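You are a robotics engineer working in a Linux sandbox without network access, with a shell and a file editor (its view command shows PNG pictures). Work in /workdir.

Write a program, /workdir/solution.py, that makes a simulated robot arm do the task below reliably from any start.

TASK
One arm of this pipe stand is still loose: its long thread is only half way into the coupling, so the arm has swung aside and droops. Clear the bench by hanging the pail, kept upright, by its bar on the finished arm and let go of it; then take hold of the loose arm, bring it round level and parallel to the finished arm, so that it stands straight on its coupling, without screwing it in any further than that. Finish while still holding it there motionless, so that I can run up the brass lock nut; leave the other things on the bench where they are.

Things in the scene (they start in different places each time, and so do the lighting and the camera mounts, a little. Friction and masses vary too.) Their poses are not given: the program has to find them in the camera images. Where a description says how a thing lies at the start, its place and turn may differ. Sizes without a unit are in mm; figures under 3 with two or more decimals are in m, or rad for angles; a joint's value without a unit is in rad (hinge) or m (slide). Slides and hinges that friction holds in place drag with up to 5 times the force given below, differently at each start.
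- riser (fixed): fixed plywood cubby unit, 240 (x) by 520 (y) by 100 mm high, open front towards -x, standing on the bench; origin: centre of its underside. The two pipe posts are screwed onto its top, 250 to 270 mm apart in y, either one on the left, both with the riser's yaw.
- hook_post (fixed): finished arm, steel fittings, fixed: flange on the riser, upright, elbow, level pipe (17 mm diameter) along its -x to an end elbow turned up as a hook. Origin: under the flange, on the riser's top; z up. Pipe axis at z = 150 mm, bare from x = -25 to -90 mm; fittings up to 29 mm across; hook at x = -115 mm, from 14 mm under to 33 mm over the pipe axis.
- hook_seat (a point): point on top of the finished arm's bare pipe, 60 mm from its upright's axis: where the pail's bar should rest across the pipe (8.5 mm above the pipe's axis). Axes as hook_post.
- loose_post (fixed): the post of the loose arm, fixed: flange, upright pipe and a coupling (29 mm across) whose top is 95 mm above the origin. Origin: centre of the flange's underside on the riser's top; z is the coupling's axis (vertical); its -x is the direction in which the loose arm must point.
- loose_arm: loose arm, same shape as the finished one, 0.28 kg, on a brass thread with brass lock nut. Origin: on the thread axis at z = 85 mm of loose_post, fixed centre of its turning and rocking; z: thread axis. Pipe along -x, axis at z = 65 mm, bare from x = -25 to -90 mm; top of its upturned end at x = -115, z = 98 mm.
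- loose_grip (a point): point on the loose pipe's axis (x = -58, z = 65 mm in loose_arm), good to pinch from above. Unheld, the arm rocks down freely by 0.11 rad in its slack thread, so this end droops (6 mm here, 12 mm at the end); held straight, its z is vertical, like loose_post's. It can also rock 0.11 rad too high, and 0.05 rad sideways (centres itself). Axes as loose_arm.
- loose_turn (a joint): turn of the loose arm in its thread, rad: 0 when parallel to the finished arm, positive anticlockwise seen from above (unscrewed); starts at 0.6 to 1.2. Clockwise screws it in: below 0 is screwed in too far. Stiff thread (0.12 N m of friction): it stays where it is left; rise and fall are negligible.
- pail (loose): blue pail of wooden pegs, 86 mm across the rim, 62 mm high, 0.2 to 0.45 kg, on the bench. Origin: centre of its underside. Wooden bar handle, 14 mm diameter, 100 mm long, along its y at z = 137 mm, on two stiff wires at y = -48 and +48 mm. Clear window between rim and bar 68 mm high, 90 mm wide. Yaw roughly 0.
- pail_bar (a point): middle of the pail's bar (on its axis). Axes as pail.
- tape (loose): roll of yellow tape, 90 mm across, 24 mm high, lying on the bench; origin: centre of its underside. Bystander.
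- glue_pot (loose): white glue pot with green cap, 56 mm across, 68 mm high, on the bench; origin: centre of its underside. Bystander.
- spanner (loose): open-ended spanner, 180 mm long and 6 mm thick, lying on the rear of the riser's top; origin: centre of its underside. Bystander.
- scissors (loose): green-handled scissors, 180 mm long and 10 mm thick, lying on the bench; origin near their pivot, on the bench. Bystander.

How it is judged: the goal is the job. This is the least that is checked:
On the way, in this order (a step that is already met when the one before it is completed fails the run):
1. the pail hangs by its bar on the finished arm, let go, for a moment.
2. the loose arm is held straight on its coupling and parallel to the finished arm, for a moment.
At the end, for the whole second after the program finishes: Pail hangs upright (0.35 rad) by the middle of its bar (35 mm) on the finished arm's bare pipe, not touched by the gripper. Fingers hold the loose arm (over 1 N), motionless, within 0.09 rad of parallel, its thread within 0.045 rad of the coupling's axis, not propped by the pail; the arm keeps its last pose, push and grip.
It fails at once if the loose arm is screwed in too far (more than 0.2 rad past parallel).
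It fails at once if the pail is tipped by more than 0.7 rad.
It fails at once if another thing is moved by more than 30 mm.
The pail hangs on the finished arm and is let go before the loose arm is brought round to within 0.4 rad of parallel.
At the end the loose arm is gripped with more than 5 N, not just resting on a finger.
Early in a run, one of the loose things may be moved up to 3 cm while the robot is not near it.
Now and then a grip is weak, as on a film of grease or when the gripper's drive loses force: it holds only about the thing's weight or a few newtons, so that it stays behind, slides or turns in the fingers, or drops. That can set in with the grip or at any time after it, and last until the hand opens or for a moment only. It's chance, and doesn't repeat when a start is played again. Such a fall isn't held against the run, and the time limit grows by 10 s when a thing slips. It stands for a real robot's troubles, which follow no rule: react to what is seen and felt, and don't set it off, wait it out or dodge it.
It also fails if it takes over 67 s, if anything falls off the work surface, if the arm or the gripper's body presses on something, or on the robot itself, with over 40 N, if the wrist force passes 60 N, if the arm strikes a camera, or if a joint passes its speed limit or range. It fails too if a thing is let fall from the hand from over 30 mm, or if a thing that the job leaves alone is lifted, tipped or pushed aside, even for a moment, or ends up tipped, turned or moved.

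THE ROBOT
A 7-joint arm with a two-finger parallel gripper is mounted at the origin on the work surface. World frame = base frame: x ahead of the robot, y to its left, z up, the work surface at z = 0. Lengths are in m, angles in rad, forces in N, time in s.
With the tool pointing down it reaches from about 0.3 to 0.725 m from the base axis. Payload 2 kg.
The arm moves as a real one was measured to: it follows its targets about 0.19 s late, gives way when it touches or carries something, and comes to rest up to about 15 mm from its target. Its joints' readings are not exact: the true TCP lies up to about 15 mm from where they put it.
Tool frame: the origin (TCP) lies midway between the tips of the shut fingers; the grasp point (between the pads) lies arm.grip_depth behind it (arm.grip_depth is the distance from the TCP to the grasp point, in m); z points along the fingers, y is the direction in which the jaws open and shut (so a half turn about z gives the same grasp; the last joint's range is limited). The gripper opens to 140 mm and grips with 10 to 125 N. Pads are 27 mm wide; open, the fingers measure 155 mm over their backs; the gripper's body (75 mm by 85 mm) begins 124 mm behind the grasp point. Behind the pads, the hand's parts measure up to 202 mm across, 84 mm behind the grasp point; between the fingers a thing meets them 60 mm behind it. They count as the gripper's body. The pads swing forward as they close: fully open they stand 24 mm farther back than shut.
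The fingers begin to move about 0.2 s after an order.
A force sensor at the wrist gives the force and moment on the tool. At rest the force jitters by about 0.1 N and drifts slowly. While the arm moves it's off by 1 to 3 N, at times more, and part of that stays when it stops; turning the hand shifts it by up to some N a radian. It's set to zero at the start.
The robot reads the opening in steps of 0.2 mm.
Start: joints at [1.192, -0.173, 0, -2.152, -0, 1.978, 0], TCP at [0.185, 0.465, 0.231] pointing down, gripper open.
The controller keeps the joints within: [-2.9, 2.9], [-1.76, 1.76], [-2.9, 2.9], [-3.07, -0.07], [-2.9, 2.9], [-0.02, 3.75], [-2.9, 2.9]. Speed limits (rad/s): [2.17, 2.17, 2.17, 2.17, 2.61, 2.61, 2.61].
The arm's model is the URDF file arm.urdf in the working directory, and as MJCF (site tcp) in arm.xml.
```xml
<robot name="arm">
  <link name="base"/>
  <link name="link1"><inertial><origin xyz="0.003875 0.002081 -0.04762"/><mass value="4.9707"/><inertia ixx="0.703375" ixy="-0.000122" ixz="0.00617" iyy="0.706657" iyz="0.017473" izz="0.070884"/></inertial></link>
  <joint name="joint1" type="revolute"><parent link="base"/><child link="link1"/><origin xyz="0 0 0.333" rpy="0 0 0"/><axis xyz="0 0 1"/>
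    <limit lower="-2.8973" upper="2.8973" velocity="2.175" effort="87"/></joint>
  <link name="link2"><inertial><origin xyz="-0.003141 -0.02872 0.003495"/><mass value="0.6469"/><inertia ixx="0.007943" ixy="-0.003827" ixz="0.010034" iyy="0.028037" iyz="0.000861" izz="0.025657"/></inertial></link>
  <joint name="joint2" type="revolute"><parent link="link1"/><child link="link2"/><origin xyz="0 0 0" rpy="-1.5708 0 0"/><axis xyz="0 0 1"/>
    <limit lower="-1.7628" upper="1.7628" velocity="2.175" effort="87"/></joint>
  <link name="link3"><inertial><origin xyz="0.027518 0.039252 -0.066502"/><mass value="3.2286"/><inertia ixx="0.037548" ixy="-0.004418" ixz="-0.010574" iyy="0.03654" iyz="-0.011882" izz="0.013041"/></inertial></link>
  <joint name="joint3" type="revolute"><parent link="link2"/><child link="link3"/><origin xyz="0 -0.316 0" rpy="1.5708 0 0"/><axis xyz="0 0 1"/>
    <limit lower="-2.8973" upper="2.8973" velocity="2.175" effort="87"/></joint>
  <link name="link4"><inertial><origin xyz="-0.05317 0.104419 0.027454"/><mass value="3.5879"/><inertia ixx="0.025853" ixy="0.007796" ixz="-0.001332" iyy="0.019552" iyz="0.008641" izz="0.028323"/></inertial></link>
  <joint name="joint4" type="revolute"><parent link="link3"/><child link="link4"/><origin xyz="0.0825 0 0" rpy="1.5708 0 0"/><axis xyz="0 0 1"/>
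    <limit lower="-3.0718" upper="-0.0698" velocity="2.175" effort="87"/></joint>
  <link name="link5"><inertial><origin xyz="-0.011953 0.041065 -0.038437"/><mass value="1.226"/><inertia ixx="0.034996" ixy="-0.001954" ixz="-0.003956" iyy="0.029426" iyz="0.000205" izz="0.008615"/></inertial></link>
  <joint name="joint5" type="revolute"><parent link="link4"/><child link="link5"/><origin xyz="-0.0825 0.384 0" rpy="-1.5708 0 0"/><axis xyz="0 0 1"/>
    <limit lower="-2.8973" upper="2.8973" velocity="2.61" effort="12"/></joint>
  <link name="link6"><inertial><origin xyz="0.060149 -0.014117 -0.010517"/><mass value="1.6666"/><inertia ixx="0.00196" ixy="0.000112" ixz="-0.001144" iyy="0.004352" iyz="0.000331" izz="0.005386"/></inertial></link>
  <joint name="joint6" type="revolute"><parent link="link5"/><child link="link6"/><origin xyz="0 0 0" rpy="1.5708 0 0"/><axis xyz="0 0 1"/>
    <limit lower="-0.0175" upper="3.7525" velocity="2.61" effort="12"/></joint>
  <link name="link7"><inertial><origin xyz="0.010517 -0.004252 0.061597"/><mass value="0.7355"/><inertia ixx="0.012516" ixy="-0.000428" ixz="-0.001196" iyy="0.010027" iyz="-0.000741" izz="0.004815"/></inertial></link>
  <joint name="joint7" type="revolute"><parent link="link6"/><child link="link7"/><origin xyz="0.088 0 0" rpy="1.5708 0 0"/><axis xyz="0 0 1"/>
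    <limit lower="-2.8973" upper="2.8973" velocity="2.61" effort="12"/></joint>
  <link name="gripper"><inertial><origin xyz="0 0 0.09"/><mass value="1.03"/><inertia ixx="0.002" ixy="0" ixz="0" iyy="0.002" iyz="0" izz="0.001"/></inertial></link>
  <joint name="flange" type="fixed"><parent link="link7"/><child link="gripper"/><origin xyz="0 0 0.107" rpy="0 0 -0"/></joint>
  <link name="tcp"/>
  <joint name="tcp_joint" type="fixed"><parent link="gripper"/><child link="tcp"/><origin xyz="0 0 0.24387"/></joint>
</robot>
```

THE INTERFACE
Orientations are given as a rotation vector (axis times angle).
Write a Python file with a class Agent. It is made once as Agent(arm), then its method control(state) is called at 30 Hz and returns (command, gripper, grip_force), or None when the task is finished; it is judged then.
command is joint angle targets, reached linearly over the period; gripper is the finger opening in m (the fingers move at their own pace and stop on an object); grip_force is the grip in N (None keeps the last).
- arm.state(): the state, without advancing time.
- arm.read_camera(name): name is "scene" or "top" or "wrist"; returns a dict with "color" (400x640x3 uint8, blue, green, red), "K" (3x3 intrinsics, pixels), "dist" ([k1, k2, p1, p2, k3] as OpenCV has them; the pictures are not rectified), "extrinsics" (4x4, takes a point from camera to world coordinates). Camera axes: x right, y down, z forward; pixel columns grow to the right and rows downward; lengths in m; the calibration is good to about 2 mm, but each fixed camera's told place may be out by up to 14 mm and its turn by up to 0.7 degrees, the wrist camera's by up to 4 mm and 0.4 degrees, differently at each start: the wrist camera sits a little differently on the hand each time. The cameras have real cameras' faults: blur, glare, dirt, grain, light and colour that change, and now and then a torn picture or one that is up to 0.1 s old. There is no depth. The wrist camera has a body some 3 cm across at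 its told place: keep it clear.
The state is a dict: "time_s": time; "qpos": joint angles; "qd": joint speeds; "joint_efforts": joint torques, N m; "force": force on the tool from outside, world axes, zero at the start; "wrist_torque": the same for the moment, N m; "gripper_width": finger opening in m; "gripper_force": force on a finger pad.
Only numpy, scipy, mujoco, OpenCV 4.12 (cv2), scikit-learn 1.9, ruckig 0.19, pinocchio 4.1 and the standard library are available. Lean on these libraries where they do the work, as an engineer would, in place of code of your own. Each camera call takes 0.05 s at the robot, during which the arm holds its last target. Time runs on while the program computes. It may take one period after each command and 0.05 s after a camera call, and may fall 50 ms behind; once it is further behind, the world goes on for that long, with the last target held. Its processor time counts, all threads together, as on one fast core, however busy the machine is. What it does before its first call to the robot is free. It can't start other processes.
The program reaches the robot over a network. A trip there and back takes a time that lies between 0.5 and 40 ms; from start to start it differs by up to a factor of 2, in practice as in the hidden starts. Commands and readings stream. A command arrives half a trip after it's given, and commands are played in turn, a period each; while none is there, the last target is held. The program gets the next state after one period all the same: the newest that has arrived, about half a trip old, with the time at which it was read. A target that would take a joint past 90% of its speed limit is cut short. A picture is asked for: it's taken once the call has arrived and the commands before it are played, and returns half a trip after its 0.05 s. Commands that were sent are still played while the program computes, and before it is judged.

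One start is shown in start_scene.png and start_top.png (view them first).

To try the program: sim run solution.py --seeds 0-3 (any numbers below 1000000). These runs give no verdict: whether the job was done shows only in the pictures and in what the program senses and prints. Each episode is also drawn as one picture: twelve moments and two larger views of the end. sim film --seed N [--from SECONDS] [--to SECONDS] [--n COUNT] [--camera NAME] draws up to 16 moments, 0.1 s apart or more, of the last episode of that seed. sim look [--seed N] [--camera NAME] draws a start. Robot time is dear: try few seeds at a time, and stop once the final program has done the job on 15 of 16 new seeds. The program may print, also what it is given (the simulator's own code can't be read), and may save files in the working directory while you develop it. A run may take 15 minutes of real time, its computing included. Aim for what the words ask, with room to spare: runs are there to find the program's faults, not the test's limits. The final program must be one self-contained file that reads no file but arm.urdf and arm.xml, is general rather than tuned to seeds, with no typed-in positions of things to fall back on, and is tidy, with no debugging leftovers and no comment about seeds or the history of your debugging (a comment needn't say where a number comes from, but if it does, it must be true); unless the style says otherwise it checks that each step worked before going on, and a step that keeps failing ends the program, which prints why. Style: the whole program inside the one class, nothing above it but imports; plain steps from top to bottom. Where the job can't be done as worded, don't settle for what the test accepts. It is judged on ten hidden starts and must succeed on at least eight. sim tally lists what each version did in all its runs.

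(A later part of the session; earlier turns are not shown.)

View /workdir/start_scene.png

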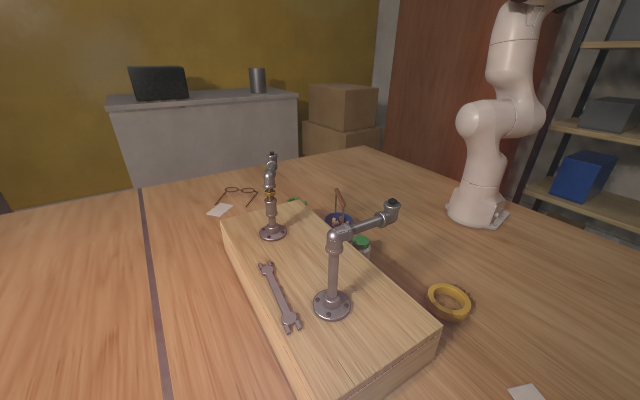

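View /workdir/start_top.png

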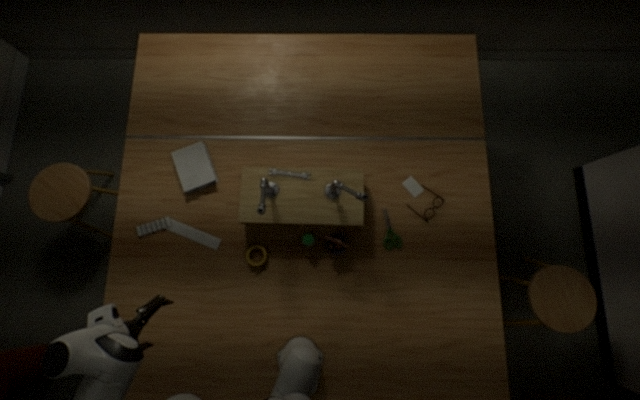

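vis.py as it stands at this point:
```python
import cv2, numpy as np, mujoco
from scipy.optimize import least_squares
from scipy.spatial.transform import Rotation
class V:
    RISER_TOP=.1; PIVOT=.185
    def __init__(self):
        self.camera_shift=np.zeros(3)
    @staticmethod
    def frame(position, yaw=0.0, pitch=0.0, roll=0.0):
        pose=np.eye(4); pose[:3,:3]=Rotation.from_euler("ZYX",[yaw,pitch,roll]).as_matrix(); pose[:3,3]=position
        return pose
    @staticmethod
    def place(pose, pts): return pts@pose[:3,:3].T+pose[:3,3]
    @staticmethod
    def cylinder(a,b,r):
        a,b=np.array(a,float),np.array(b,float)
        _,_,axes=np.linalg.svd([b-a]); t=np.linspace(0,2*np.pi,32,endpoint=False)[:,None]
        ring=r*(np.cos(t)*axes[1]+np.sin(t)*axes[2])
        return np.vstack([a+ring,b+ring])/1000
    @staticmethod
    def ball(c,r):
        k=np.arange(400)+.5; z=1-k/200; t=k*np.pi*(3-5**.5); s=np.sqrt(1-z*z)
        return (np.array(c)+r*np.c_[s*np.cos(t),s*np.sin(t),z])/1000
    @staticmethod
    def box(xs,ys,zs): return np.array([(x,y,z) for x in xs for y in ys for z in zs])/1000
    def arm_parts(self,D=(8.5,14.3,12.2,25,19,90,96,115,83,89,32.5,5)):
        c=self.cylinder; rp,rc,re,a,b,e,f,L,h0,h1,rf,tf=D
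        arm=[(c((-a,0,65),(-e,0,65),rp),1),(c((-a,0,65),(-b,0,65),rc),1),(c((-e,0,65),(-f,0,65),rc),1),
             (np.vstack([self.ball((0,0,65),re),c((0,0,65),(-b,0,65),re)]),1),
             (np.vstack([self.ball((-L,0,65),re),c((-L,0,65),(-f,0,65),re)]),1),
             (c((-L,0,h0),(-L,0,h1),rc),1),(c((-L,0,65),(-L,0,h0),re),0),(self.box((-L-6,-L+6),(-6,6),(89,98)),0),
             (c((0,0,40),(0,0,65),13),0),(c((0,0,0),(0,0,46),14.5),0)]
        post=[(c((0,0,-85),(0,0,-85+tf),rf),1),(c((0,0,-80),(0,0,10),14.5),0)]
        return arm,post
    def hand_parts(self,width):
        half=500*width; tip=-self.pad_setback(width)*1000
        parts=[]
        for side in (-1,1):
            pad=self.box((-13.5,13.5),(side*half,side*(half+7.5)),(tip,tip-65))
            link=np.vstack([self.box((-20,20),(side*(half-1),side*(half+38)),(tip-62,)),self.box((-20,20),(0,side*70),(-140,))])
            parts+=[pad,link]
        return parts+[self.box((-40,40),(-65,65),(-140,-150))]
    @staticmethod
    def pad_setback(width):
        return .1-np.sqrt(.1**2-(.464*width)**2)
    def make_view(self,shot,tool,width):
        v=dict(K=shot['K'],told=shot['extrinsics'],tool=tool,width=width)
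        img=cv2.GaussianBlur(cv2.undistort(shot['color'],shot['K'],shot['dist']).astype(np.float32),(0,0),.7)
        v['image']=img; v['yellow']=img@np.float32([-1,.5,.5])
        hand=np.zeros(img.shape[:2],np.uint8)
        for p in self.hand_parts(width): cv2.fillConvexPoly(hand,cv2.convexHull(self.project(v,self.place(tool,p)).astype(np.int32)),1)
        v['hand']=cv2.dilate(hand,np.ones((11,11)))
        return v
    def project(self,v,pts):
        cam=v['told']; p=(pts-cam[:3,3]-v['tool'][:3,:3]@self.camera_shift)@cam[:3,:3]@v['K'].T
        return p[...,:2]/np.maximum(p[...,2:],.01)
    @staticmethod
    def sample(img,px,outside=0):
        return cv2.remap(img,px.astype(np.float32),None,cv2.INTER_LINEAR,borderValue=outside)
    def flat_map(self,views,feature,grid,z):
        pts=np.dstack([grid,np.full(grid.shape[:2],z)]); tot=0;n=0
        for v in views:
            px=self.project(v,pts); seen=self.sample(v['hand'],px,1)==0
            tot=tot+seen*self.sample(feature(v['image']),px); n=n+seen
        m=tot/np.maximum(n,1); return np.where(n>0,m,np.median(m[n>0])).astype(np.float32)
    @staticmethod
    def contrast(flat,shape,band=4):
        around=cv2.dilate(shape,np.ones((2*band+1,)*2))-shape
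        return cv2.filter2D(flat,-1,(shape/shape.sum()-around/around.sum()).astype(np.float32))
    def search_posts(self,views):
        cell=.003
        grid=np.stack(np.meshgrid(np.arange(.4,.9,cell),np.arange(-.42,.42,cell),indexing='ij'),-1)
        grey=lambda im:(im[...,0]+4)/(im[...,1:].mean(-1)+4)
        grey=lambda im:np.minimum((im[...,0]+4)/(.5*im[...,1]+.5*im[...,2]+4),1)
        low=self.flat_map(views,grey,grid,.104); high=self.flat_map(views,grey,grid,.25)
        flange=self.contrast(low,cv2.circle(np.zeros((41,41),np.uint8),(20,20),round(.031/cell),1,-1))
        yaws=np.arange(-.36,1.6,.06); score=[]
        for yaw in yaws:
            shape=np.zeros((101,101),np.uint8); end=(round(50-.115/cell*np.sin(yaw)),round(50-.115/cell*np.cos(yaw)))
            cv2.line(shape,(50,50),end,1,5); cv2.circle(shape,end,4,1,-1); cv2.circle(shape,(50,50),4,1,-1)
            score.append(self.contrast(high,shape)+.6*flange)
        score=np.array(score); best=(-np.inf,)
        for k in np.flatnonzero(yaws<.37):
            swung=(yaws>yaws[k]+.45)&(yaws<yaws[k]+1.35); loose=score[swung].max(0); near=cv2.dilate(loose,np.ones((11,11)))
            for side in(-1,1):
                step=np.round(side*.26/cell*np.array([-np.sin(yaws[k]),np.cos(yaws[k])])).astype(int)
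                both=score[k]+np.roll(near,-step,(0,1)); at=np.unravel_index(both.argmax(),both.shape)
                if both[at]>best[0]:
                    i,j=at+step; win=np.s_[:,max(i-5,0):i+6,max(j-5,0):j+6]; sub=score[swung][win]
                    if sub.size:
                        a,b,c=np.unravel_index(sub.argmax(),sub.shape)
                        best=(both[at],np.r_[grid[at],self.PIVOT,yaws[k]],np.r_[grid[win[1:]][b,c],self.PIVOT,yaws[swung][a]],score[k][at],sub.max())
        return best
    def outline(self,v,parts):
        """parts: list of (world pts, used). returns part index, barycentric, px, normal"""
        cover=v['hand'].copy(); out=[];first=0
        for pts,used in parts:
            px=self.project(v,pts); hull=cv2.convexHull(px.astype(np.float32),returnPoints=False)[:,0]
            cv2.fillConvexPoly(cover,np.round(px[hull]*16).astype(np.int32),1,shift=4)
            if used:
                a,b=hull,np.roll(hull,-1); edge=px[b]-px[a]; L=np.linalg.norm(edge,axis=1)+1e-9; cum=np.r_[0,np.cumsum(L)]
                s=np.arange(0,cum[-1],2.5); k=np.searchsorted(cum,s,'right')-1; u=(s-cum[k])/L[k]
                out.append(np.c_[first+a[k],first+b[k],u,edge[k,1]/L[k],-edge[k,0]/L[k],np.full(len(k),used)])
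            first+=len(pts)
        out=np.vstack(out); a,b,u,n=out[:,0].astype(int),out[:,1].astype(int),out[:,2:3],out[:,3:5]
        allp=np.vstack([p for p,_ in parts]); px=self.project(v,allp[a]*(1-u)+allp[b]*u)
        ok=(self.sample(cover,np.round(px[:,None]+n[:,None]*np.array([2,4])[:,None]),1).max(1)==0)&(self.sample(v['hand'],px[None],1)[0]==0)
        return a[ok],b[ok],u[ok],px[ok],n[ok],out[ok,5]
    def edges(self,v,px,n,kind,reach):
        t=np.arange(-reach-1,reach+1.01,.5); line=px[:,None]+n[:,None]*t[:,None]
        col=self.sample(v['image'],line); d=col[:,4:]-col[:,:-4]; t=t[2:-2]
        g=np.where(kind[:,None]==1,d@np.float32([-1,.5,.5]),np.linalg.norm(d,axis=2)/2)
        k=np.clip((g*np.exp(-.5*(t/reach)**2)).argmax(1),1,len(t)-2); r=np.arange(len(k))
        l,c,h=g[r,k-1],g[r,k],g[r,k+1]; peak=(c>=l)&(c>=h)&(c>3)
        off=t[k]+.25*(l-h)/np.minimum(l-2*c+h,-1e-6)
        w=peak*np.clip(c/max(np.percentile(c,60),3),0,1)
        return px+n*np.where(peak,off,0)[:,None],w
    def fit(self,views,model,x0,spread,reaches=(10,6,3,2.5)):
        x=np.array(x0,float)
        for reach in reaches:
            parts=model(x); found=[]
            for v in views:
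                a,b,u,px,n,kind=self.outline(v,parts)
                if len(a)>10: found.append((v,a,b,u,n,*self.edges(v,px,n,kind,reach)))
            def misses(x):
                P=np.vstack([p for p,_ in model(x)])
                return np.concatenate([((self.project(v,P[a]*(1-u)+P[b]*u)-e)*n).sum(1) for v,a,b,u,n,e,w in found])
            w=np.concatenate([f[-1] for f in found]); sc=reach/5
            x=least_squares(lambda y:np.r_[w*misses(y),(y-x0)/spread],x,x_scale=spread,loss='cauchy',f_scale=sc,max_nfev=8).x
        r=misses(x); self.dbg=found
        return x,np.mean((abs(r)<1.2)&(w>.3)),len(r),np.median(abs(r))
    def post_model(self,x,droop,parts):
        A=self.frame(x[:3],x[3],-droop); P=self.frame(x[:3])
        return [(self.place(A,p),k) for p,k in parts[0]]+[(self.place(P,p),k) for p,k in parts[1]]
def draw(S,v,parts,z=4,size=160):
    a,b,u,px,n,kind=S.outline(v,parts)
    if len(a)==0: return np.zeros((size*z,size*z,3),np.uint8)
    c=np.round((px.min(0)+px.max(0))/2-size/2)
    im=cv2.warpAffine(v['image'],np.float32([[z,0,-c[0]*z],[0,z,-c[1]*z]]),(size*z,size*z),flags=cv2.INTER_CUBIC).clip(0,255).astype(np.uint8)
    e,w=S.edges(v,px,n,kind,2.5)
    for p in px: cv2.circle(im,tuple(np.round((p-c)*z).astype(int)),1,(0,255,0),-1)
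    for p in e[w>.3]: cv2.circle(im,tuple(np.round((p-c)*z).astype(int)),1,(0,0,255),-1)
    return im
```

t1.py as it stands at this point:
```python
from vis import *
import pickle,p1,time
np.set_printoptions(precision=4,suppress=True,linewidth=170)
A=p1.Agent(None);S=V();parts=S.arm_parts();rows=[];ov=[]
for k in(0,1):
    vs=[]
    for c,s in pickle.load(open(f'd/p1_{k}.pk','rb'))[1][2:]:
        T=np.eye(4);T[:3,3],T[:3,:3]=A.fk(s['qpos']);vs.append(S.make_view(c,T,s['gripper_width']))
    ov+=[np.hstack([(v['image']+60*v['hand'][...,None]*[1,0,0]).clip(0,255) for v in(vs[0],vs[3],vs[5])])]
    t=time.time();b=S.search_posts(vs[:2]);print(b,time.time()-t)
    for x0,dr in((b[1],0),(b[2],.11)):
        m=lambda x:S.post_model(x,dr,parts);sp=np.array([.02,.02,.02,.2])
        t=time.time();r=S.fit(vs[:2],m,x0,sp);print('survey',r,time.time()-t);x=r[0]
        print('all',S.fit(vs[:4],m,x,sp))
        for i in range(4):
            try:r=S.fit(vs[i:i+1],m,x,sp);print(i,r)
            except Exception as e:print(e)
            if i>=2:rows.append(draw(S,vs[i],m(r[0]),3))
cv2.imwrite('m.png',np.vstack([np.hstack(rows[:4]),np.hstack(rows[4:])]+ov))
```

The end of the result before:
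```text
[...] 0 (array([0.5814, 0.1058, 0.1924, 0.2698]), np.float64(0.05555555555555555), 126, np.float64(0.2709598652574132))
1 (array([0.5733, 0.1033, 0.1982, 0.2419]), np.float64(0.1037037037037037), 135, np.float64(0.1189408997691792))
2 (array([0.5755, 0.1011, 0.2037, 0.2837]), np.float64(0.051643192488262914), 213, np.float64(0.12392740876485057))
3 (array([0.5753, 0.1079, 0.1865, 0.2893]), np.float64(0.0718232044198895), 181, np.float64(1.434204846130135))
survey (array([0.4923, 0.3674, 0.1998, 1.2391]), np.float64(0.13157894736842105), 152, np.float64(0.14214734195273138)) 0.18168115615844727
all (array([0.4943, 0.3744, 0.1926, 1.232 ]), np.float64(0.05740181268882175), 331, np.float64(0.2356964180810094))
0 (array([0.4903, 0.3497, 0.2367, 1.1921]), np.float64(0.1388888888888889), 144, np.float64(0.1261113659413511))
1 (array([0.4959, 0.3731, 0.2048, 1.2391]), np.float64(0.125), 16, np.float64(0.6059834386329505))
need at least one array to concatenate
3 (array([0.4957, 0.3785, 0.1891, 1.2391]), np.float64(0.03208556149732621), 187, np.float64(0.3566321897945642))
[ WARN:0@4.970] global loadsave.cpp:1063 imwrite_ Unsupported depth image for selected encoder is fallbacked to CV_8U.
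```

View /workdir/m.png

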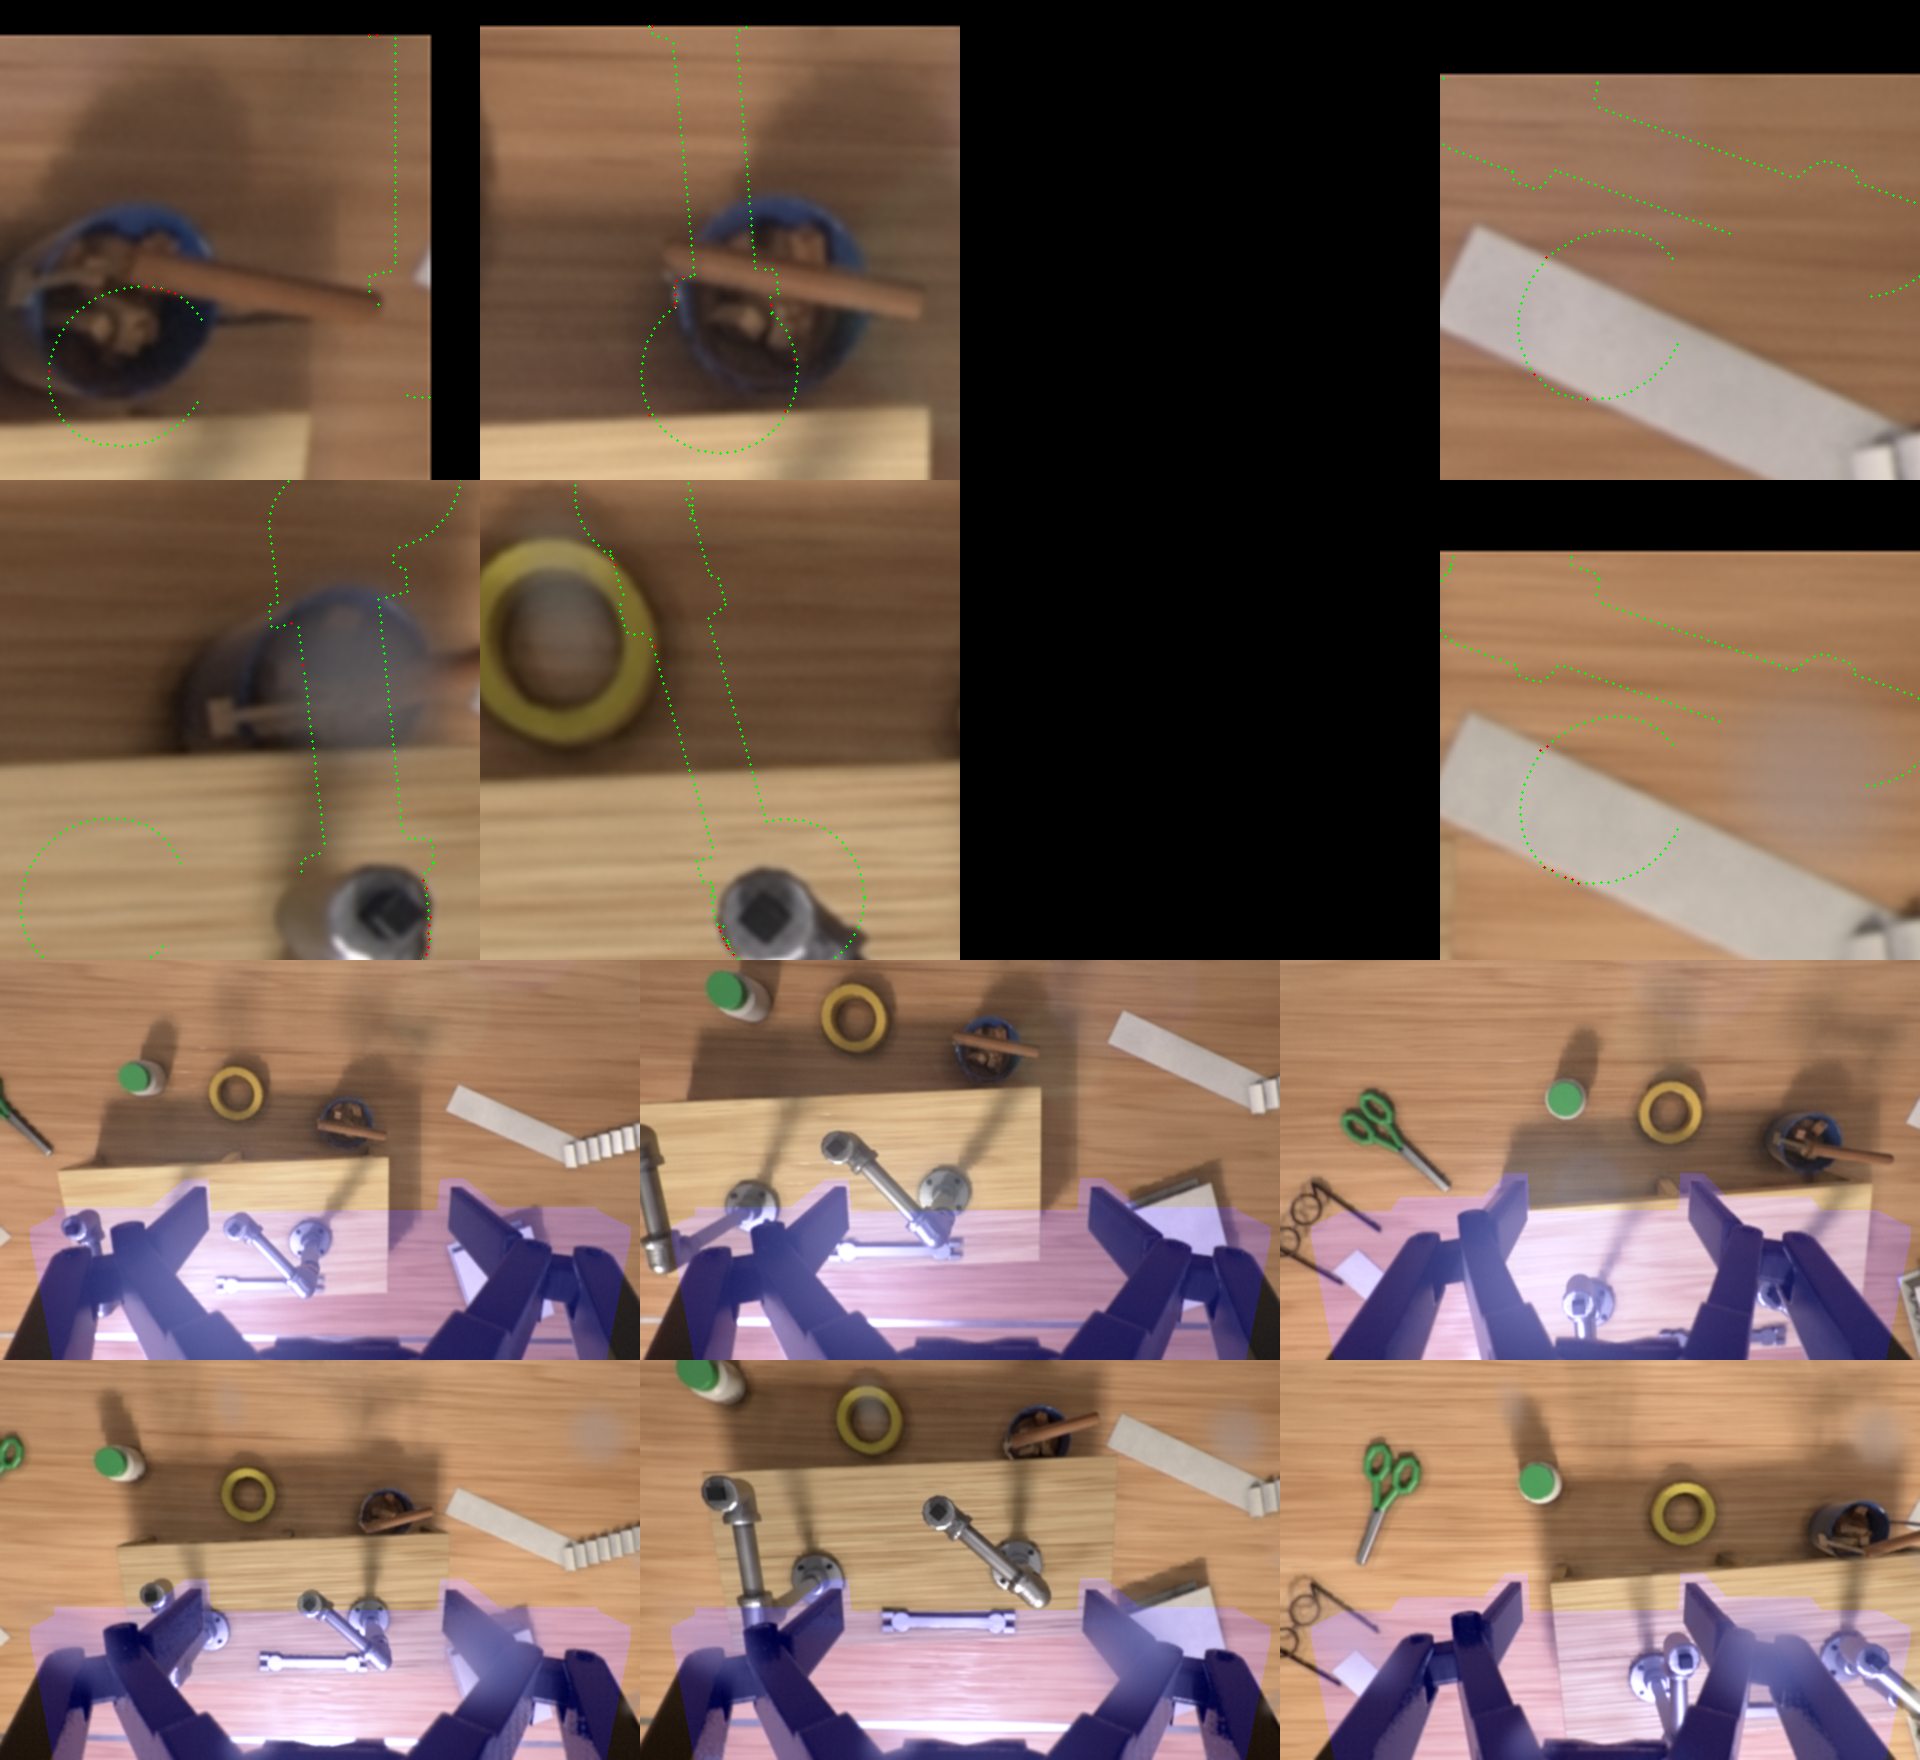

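```bash
cd /workdir; python3 - <<'E'
s=open('vis.py').read()
s=s.replace("self.box((-20,20),(side*(half-1),side*(half+38)),(tip-62,)),self.box((-20,20),(0,side*70),(-140,))","self.box((-16,16),(side*(half+1),side*(half+42)),(tip-58,)),self.box((-21,19),(side*8,side*75),(-175,))")
s=s.replace("self.box((-40,40),(-65,65),(-140,-150))","self.box((-31,31),(-65,65),(-170,-175))")
open('vis.py','w').write(s)
E
OMP_NUM_THREADS=1 python3 t1.py
```

View /workdir/m.png

```text
(np.float32(0.4592992), array([ 0.715, -0.153,  0.185,  0.06 ]), array([0.691, 0.102, 0.185, 0.78 ]), np.float32(0.21129271), np.float32(0.2480065)) 0.17374587059020996
survey (array([ 0.7114, -0.1508,  0.1855,  0.0503]), np.float64(0.5267857142857143), 112, np.float64(0.21734992995192698)) 0.0645606517791748
all (array([ 0.709 , -0.1492,  0.1956,  0.0337]), np.float64(0.26595744680851063), 376, np.float64(0.05385069189336528))
need at least one array to concatenate
1 (array([ 0.7109, -0.1507,  0.1865,  0.0498]), np.float64(0.56), 100, np.float64(0.05858234124485029))
2 (array([ 0.7104, -0.1476,  0.1855,  0.0474]), np.float64(0.4375), 160, np.float64(0.06319566499318437))
3 (array([ 0.7116, -0.1493,  0.1944,  0.0468]), np.float64(0.53), 100, np.float64(0.11017551695329814))
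survey (array([0.6928, 0.1058, 0.1897, 0.7756]), np.float64(0.4857142857142857), 175, np.float64(0.1894012622257129)) 0.06186246871948242
all (array([0.6907, 0.1083, 0.1918, 0.7723]), np.float64(0.291196388261851), 443, np.float64(0.14017017743361398))
0 (array([0.693 , 0.1056, 0.1889, 0.777 ]), np.float64(0.547945205479452), 146, np.float64(0.08036857186037526))
1 (array([0.6962, 0.1034, 0.1732, 0.7216]), np.float64(0.42857142857142855), 28, np.float64(0.5647078694663898))
2 (array([0.6892, 0.1088, 0.184 , 0.7648]), np.float64(0.6162790697674418), 86, np.float64(0.09618302271880885))
3 (array([0.6914, 0.1067, 0.1855, 0.7763]), np.float64(0.4864864864864865), 185, np.float64(0.08487192415789138))
(np.float32(0.4453764), array([ 0.676, -0.063,  0.185,  0.06 ]), array([0.652, 0.198, 0.185, 0.84 ]), np.float32(0.21253446), np.float32(0.23284195)) 0.1855003833770752
survey (array([ 0.6741, -0.0635,  0.1917,  0.0245]), np.float64(0.3614457831325301), 166, np.float64(0.07525233510170362)) 0.06087899208068848
all (array([ 0.6726, -0.0621,  0.188 ,  0.0339]), np.float64(0.2545454545454545), 495, np.float64(0.13028418453796817))
0 (array([ 0.6633, -0.0533,  0.2238, -0.0326]), np.float64(0.6226415094339622), 53, np.float64(0.0833486541260327))
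1 (array([ 0.6736, -0.0617,  0.1842,  0.039 ]), np.float64(0.35185185185185186), 108, np.float64(0.11191122439945136))
2 (array([ 0.671 , -0.0579,  0.1886,  0.0513]), np.float64(0.3719512195121951), 164, np.float64(0.12408151159626218))
3 (array([ 0.6725, -0.0632,  0.1847,  0.0467]), np.float64(0.5337423312883436), 163, np.float64(0.13209078887844738))
survey (array([0.6539, 0.2006, 0.1872, 0.8709]), np.float64(0.40384615384615385), 156, np.float64(0.024490634582063547)) 0.06101632118225098
all (array([0.6546, 0.2002, 0.184 , 0.8336]), np.float64(0.22), 450, np.float64(0.05280163190218536))
0 (array([0.6537, 0.2008, 0.1872, 0.8739]), np.float64(0.5289256198347108), 121, np.float64(0.09486393055165544))
1 (array([0.6527, 0.1982, 0.1837, 0.849 ]), np.float64(0.43243243243243246), 37, np.float64(0.11351900240164008))
2 (array([0.6481, 0.19  , 0.197 , 0.858 ]), np.float64(0.29545454545454547), 132, np.float64(0.034594016166251684))
3 (array([0.6506, 0.204 , 0.1879, 0.8766]), np.float64(0.45222929936305734), 157, np.float64(0.17280220864022017))
[ WARN:0@2.614] global loadsave.cpp:1063 imwrite_ Unsupported depth image for selected encoder is fallbacked to CV_8U.
```

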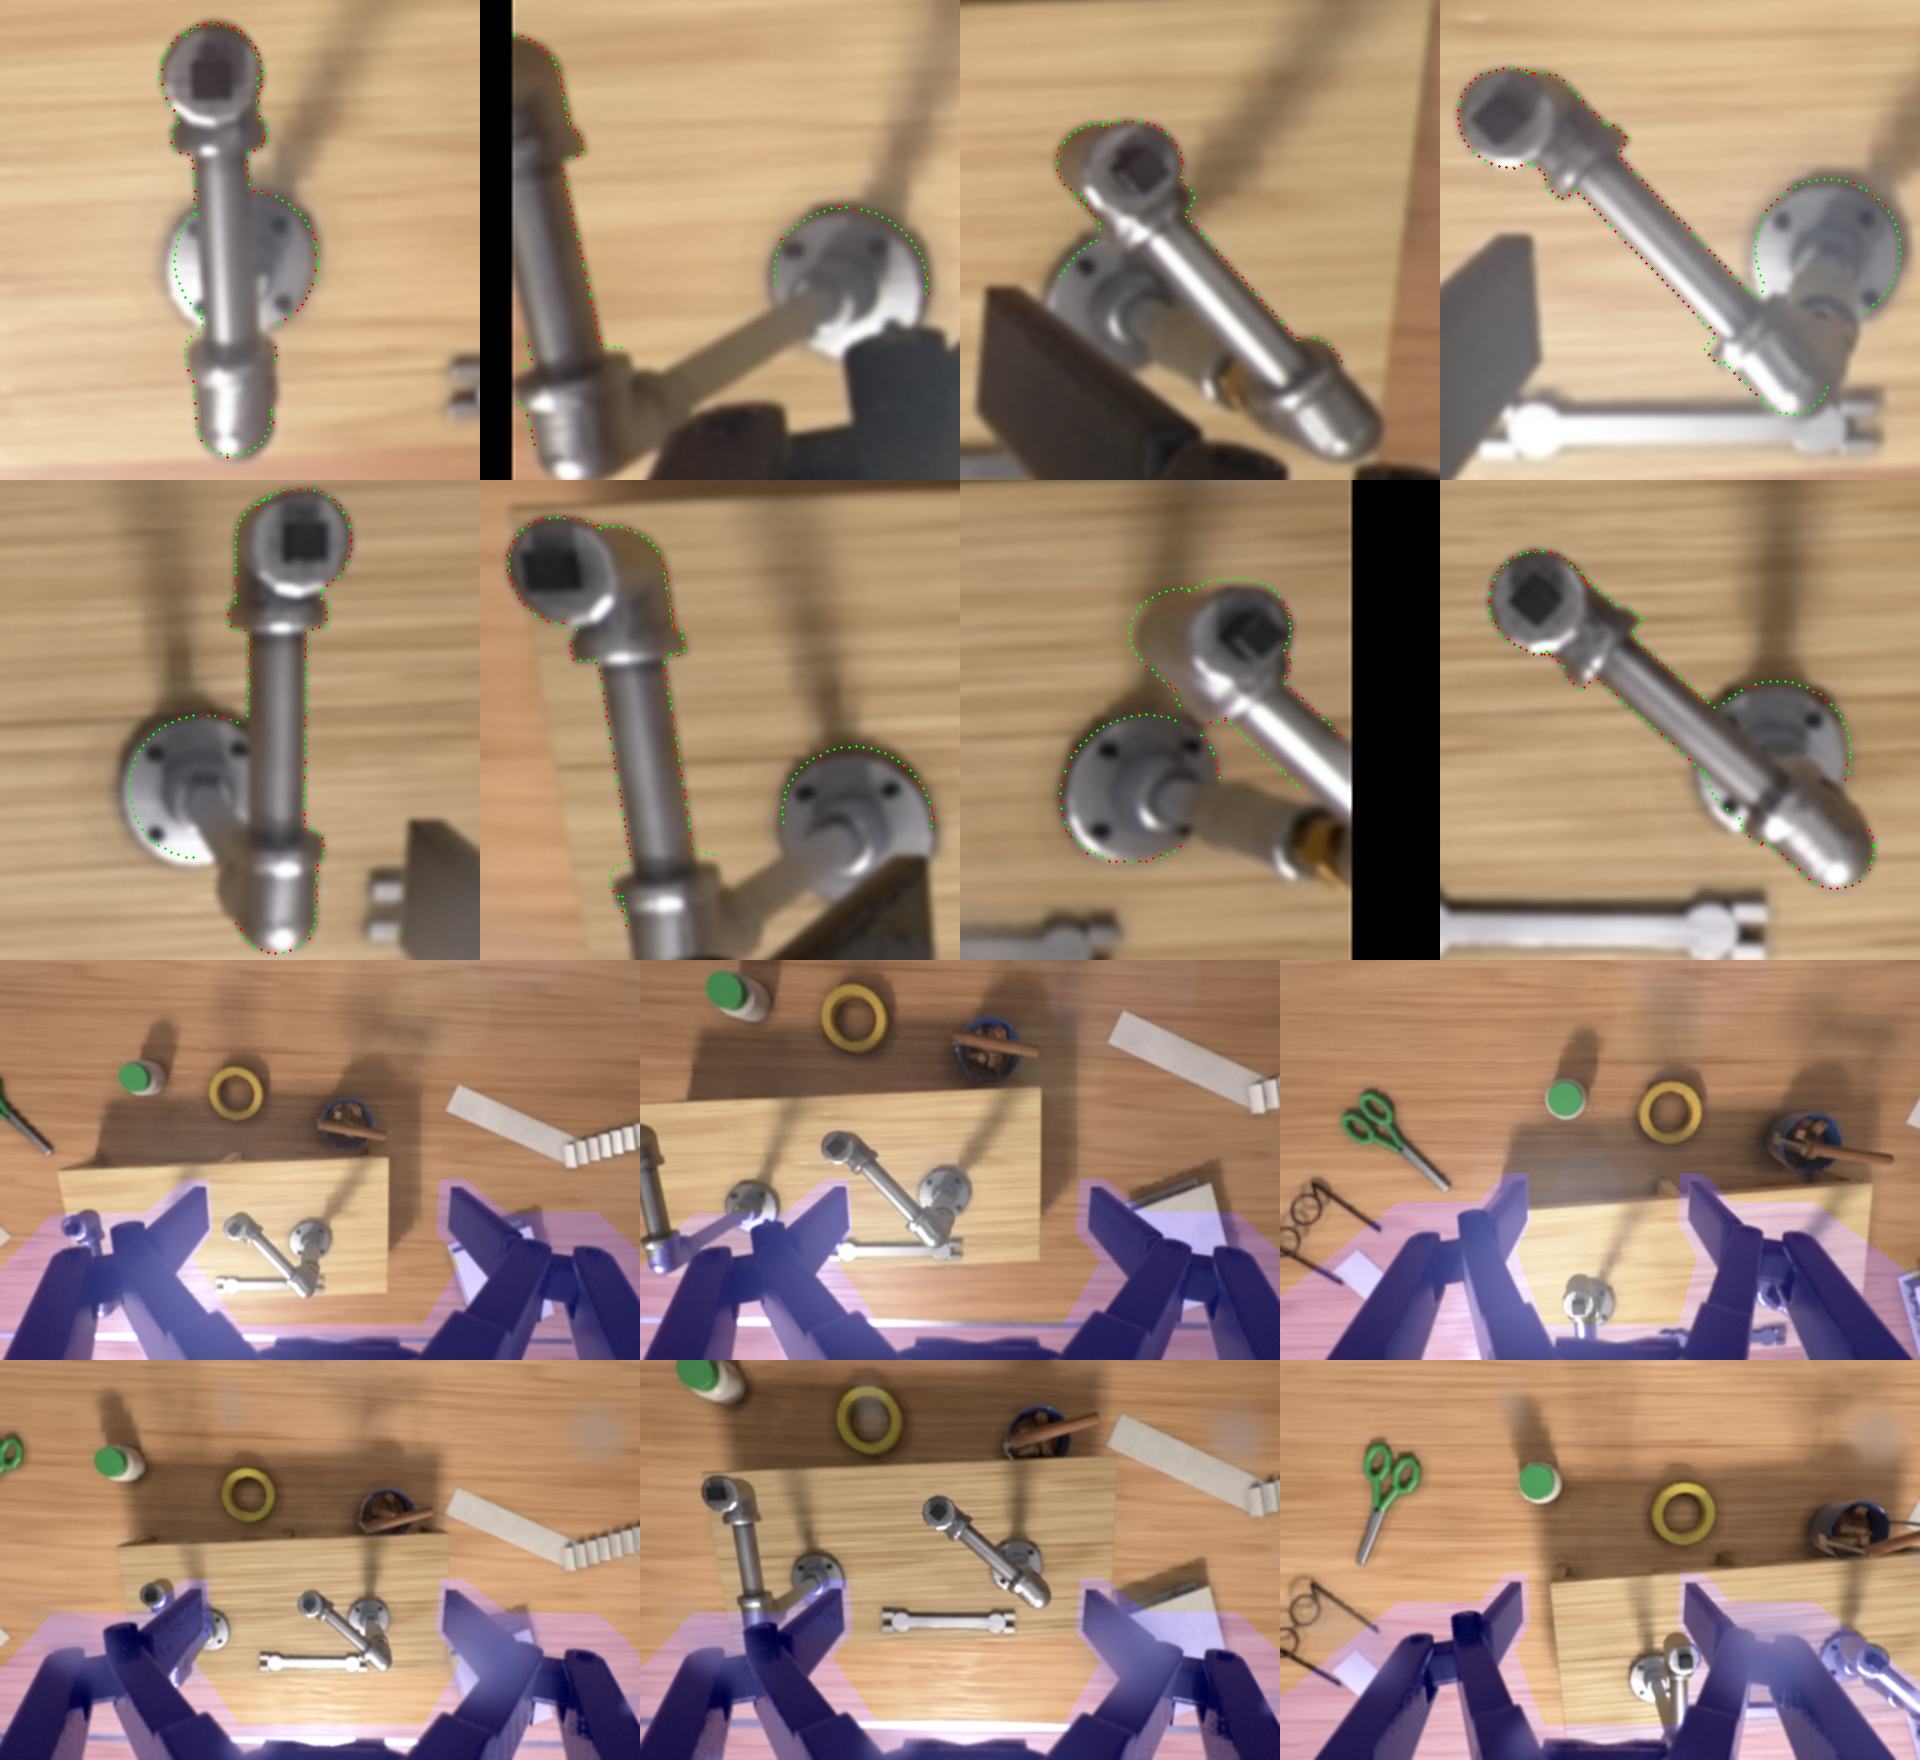

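```bash
cd /workdir; python3 - <<'E'
s=open('vis.py').read()
a=s.index("        k=np.clip((g*np.exp");b=s.index("        off=t[k]")
s=s[:a]+"""        top=(g[:,1:-1]>=g[:,:-2])&(g[:,1:-1]>=g[:,2:])
        k=1+(top*g[:,1:-1]*np.exp(-.5*(t[1:-1]/reach)**2)).argmax(1); r=np.arange(len(k))
        l,c,h=g[r,k-1],g[r,k],g[r,k+1]; peak=top[r,k-1]&(c>2)
"""+s[b:]
s=s.replace("np.arange(-reach-1,reach+1.01,.5)","np.arange(-reach-1.5,reach+1.51,.5)")
s=s.replace("np.median(abs(r))","np.median(abs(r[w>.3]))").replace("(side*(half+1),side*(half+42)),(tip-58,)","(side*(half+3),side*(half+42)),(tip-64,)")
open('vis.py','w').write(s)
E
cat > t2.py <<'E'
from vis import *
import pickle,p1,time
np.set_printoptions(precision=4,suppress=True,linewidth=170)
A=p1.Agent(None);S=V();parts=S.arm_parts();rows=[]
D0=np.array((8.5,14.3,12.2,25,19,90,96,115,83,89,32.5,5))
for k in(0,1):
    vs=[]
    for c,s in pickle.load(open(f'd/p1_{k}.pk','rb'))[1][2:]:
        T=np.eye(4);T[:3,3],T[:3,:3]=A.fk(s['qpos']);vs.append(S.make_view(c,T,s['gripper_width']))
    b=S.search_posts(vs[:2])
    for x0,dr,ii in((b[1],0,(1,2,3)),(b[2],.11,(0,2,3))):
        m=lambda x:S.post_model(x,dr,parts);sp=np.array([.02,.02,.02,.2])
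        r=S.fit(vs[:4],m,x0,sp);print('all',r);x=r[0]
        for i in ii:
            r=S.fit(vs[i:i+1],m,x,sp);print(i,r)
            r=S.fit(vs[i:i+1],lambda x:S.post_model(x,dr,S.arm_parts(x[4:])),np.r_[r[0],D0],np.r_[sp,[2]*7,.01,2,2,2,2],(3,3,2));print('   ',r[0][:4],r[0][4:].round(1),r[1:])
            if i>=2:rows.append(draw(S,vs[i],S.post_model(r[0],dr,S.arm_parts(r[0][4:])),3))
cv2.imwrite('m.png',np.vstack([np.hstack(rows[:4]),np.hstack(rows[4:])]))
E
OMP_NUM_THREADS=1 python3 t2.py
```

View /workdir/m.png

```text
all (array([ 0.709 , -0.1489,  0.1957,  0.0366]), np.float64(0.4654255319148936), 376, np.float64(1.0546043142670651))
1 (array([ 0.7108, -0.1507,  0.1865,  0.0504]), np.float64(0.8613861386138614), 101, np.float64(0.28502279182935036))
    [ 0.7095 -0.1504  0.189   0.0523] [  8.3  13.5  12.1  24.6  19.1  89.8  96.  115.   82.9  89.1  31.6   4.7] (np.float64(0.8529411764705882), 102, np.float64(0.1905028422187235))
2 (array([ 0.7102, -0.1473,  0.1877,  0.0492]), np.float64(0.7701863354037267), 161, np.float64(0.4219721048771644))
    [ 0.7105 -0.147   0.1875  0.0546] [  8.2  13.9  12.6  23.9  19.   90.7  95.9 115.   75.9  87.   31.8   4.4] (np.float64(0.8072289156626506), 166, np.float64(0.24031432090456123))
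3 (array([ 0.7111, -0.1481,  0.1958,  0.0466]), np.float64(0.78125), 96, np.float64(0.4078984794997845))
    [ 0.7121 -0.1507  0.1925  0.0477] [  8.3  14.1  12.4  22.6  17.9  89.9  96.1 115.   83.   89.   33.8   5.3] (np.float64(0.8910891089108911), 101, np.float64(0.16482668229996947))
all (array([0.6907, 0.1083, 0.1916, 0.7718]), np.float64(0.5022522522522522), 444, np.float64(0.7593503419344158))
0 (array([0.6931, 0.1055, 0.1887, 0.7764]), np.float64(0.8299319727891157), 147, np.float64(0.4194805925123202))
    [0.6962 0.1032 0.1827 0.7654] [  8.   14.   11.9  25.   19.   89.9  96.  115.   83.2  90.1  33.9  10.6] (np.float64(0.8827586206896552), 145, np.float64(0.20374842663244863))
2 (array([0.689 , 0.1087, 0.1842, 0.7661]), np.float64(0.8876404494382022), 89, np.float64(0.29751178383548327))
    [0.688  0.1081 0.1862 0.7697] [  7.9  13.6  12.   24.8  19.2  90.3  96.8 115.   84.   90.4  36.1   5. ] (np.float64(1.0), 88, np.float64(0.1333670266124736))
3 (array([0.691 , 0.1077, 0.1882, 0.7765]), np.float64(0.7282608695652174), 184, np.float64(0.3295045645086783))
    [0.6911 0.1075 0.1882 0.7738] [  8.2  14.   12.2  23.3  17.5  90.2  96.  115.   83.7  89.6  34.8   5.2] (np.float64(0.842391304347826), 184, np.float64(0.1865911827686732))
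all (array([ 0.6721, -0.0595,  0.191 ,  0.0415]), np.float64(0.46586345381526106), 498, np.float64(1.0094531480903775))
1 (array([ 0.6732, -0.0617,  0.1845,  0.0406]), np.float64(0.7142857142857143), 105, np.float64(0.4202658815515684))
    [ 0.6718 -0.0616  0.1876  0.0445] [  8.   13.6  11.8  24.3  18.8  90.4  96.  115.   83.1  89.2  37.4   4.8] (np.float64(0.7727272727272727), 110, np.float64(0.18149015987776201))
2 (array([ 0.6711, -0.0578,  0.1879,  0.0496]), np.float64(0.7560975609756098), 164, np.float64(0.46905126201332803))
    [ 0.6706 -0.0577  0.1894  0.0525] [  7.9  13.7  12.2  24.2  19.1  90.   96.  115.   83.5  90.3  37.6   4.7] (np.float64(0.8470588235294118), 170, np.float64(0.18284347875360818))
3 (array([ 0.6725, -0.0629,  0.1852,  0.0454]), np.float64(0.8414634146341463), 164, np.float64(0.3543638938553324))
    [ 0.6721 -0.0591  0.1913  0.0474] [  8.1  13.9  12.3  22.8  17.6  89.8  95.6 115.   84.3  88.9  30.9  16.5] (np.float64(0.9529411764705882), 170, np.float64(0.12272729933790955))
all (array([0.6523, 0.202 , 0.1838, 0.8568]), np.float64(0.4099099099099099), 444, np.float64(1.0928085766655102))
0 (array([0.6541, 0.2008, 0.1864, 0.8744]), np.float64(0.8032786885245902), 122, np.float64(0.36443471461316257))
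    [0.6531 0.2004 0.1891 0.8744] [  8.   13.8  12.   24.8  17.2  90.5  95.2 115.   82.7  88.7  32.5   5.2] (np.float64(0.8709677419354839), 124, np.float64(0.20197684903625407))
2 (array([0.648 , 0.1904, 0.1966, 0.8577]), np.float64(0.5813953488372093), 129, np.float64(0.629312036289938))
    [0.6478 0.1906 0.1989 0.8625] [  7.6  12.3  12.   25.   19.   89.7  96.3 115.   83.   90.5  34.    0. ] (np.float64(0.8115942028985508), 138, np.float64(0.31232959087956114))
3 (array([0.6506, 0.204 , 0.1881, 0.8761]), np.float64(0.8205128205128205), 156, np.float64(0.4072573711096154))
    [0.6497 0.2037 0.1916 0.8787] [  8.   14.1  11.8  25.   18.9  89.9  95.9 115.   83.   84.8  30.8   5. ] (np.float64(0.8407643312101911), 157, np.float64(0.1416335133679421))
```

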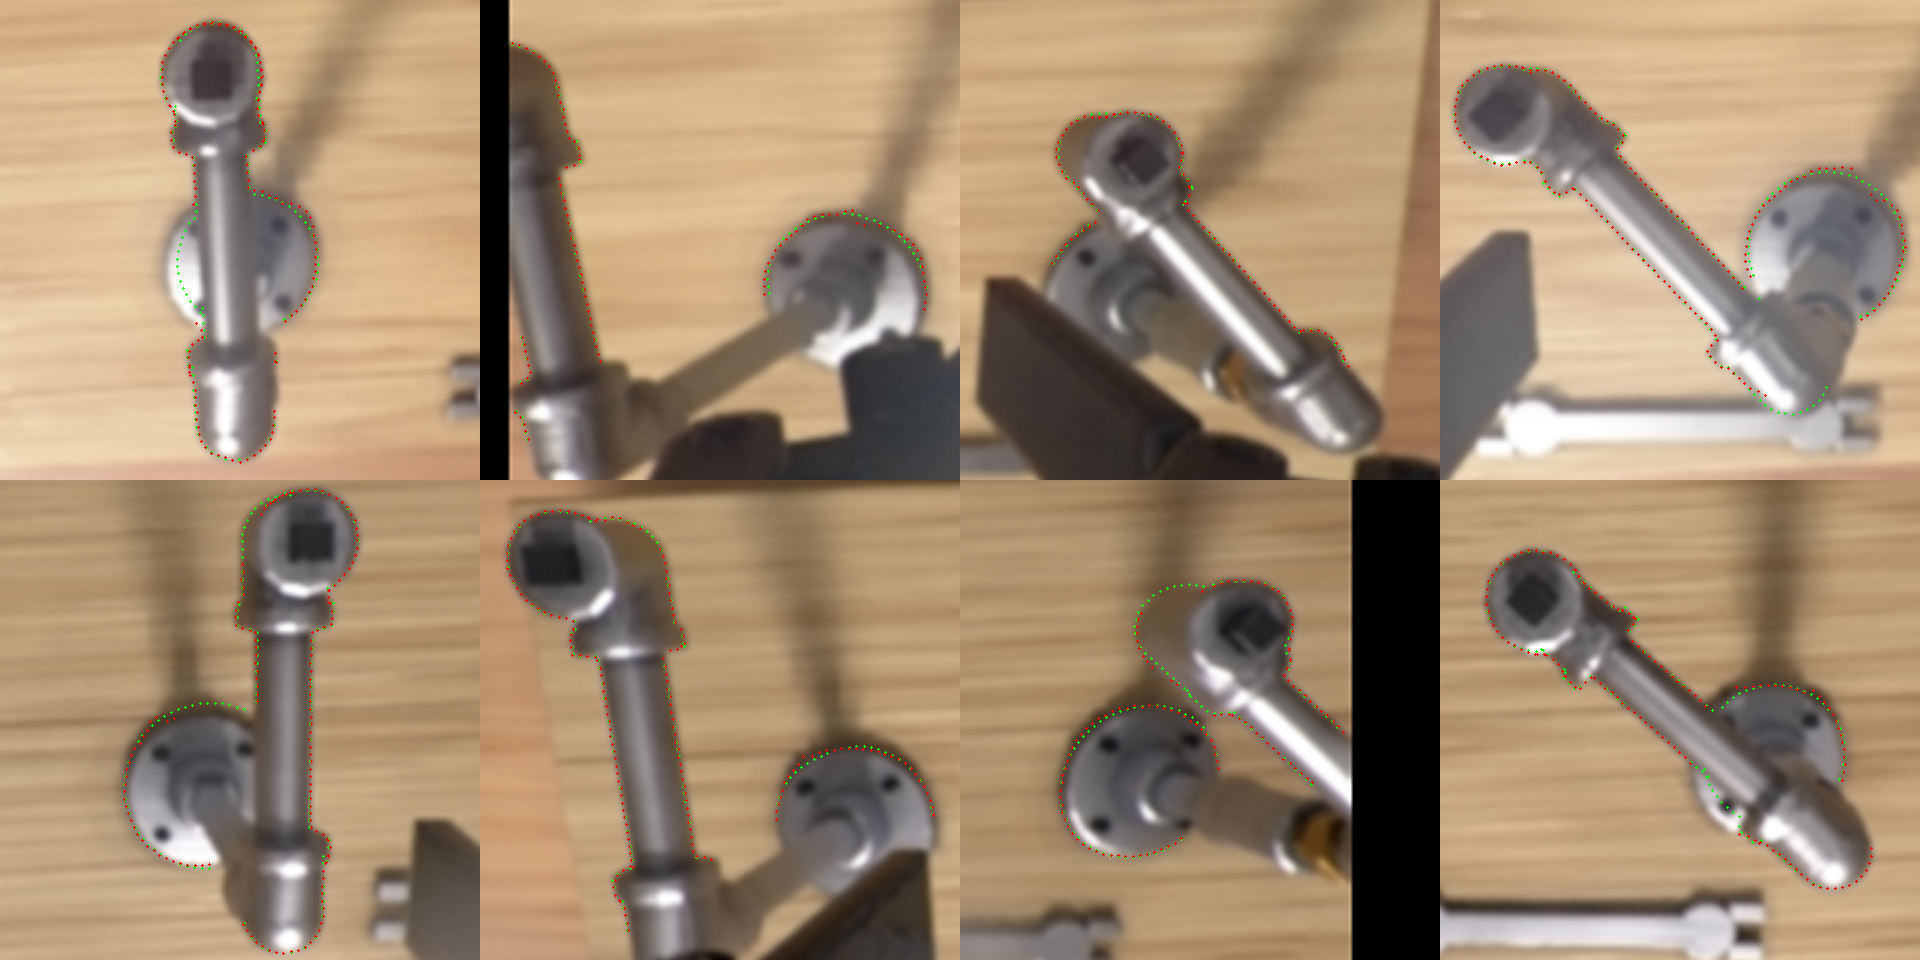

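```bash
cd /workdir; cat > t3.py <<'E'
from vis import *
import pickle,p1,time
np.set_printoptions(precision=4,suppress=True,linewidth=170)
A=p1.Agent(None);S=V()
D0=np.array((8.2,14,12.2,24,18,90,96,115,83,89,34.5,5));parts=S.arm_parts(D0)
def FK(q):
    T=np.eye(4);T[:3,3],T[:3,:3]=A.fk(q);return T
for k in(0,1):
    vs=[]
    for c,s in pickle.load(open(f'd/p1_{k}.pk','rb'))[1][2:]:
        v=S.make_view(c,FK(s['qpos']),s['gripper_width']);v['q']=s['qpos'];v['mount']=np.linalg.inv(v['tool'])@v['told'];vs.append(v)
    b=S.search_posts(vs[:2]);X=[S.fit(vs[:4],lambda x:S.post_model(x,dr,parts),x0,np.array([.02,.02,.02,.2]))[0] for x0,dr in((b[1],0),(b[2],.11))]
    x0=np.r_[X[0][[0,1,3]],X[1][[0,1,3]],np.zeros(13),D0,.11];sp=np.r_[[.02,.02,.1]*2,[.007]*7,[.002]*3,[.004]*3,[1]*7,.01,1,1,2,1,.001];x=x0.copy()
    def model(x):
        P=S.arm_parts(x[19:31]);return S.post_model([*x[:2],.185,x[2]],0,P)+S.post_model([*x[3:5],.185,x[5]],x[31],P)
    def setv(x):
        for v in vs:v['told']=FK(v['q']+x[6:13])@S.frame(x[13:16],*x[16:19])@v['mount']
    for reach in(8,8,5,4,3,2.5):
        setv(x);found=[]
        for v in vs:
            a,b,u,px,n,kind=S.outline(v,model(x))
            if len(a)>10: found.append((v,a,b,u,n,*S.edges(v,px,n,kind,reach)))
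        def mis(x):
            setv(x);P=np.vstack([p for p,_ in model(x)])
            return [w*((S.project(v,P[a]*(1-u)+P[b]*u)-e)*n).sum(1) for v,a,b,u,n,e,w in found]
        r=least_squares(lambda y:np.r_[np.concatenate(mis(y)),np.clip((y-x0)/sp*.3,-9,9)],x,x_scale=sp,loss='soft_l1',f_scale=reach/6,max_nfev=20);x=r.x
    print([(len(m),np.median(abs(m[m!=0])).round(2)) for m in mis(x)]);print(x[:6],'\n',x[6:13],'\n',x[13:19],'\n',x[19:].round(2))
    for v in vs:
        T=FK(v['q']+x[6:13]);print('  ',T[:3,3]-v['tool'][:3,3],Rotation.from_matrix(v['told'][:3,:3]@(v['tool']@v['mount'])[:3,:3].T).as_rotvec())
E
OMP_NUM_THREADS=1 python3 t3.py
```

```text
[(162, np.float64(0.22)), (128, np.float64(0.23)), (245, np.float64(0.18)), (285, np.float64(0.22)), (86, np.float64(0.23)), (66, np.float64(0.2))]
[ 0.7095 -0.1408  0.0547  0.6886  0.1137  0.7743] 
 [-0.0042  0.001  -0.0026 -0.0036  0.0227 -0.0071 -0.0054] 
 [ 0.0033  0.0008  0.005  -0.0016  0.0081 -0.0003] 
 [  8.02  13.67  11.94  24.55  19.21  90.53  96.13 115.    84.1   89.56  34.44   4.34   0.12]
   [-0.0041  0.0038 -0.0027] [0.0194 0.0083 0.003 ]
   [-0.002   0.0052 -0.0027] [ 0.0244 -0.0022  0.003 ]
   [-0.0025  0.0044 -0.0028] [ 0.0239 -0.0015  0.    ]
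   [-0.0041  0.003  -0.0028] [0.0192 0.0077 0.    ]
   [-0.0046  0.0032 -0.0027] [ 0.0192  0.0089 -0.0032]
   [-0.0024  0.0051 -0.0027] [ 0.0249 -0.003  -0.0033]
[(174, np.float64(0.2)), (152, np.float64(0.26)), (292, np.float64(0.2)), (327, np.float64(0.17)), (163, np.float64(0.24)), (69, np.float64(0.24))]
[ 0.668  -0.0469  0.0647  0.6431  0.2132  0.8866] 
 [-0.003   0.0058  0.0025 -0.0074  0.0242  0.     -0.0095] 
 [-0.0009  0.0002 -0.0004 -0.0024 -0.0014 -0.0033] 
 [  7.95  13.73  11.85  24.43  18.98  90.23  96.11 115.    85.97  89.45  34.24   4.57   0.11]
   [-0.003   0.008  -0.0063] [0.0168 0.0195 0.0143]
   [ 0.0009  0.0085 -0.0063] [0.0229 0.0086 0.0142]
   [-0.0002  0.0084 -0.007 ] [0.0239 0.0088 0.011 ]
   [-0.0036  0.0076 -0.007 ] [0.0185 0.0192 0.011 ]
   [-0.0044  0.007  -0.0063] [0.0164 0.0201 0.0076]
   [-0.0003  0.0083 -0.0063] [0.0231 0.0078 0.0076]
```

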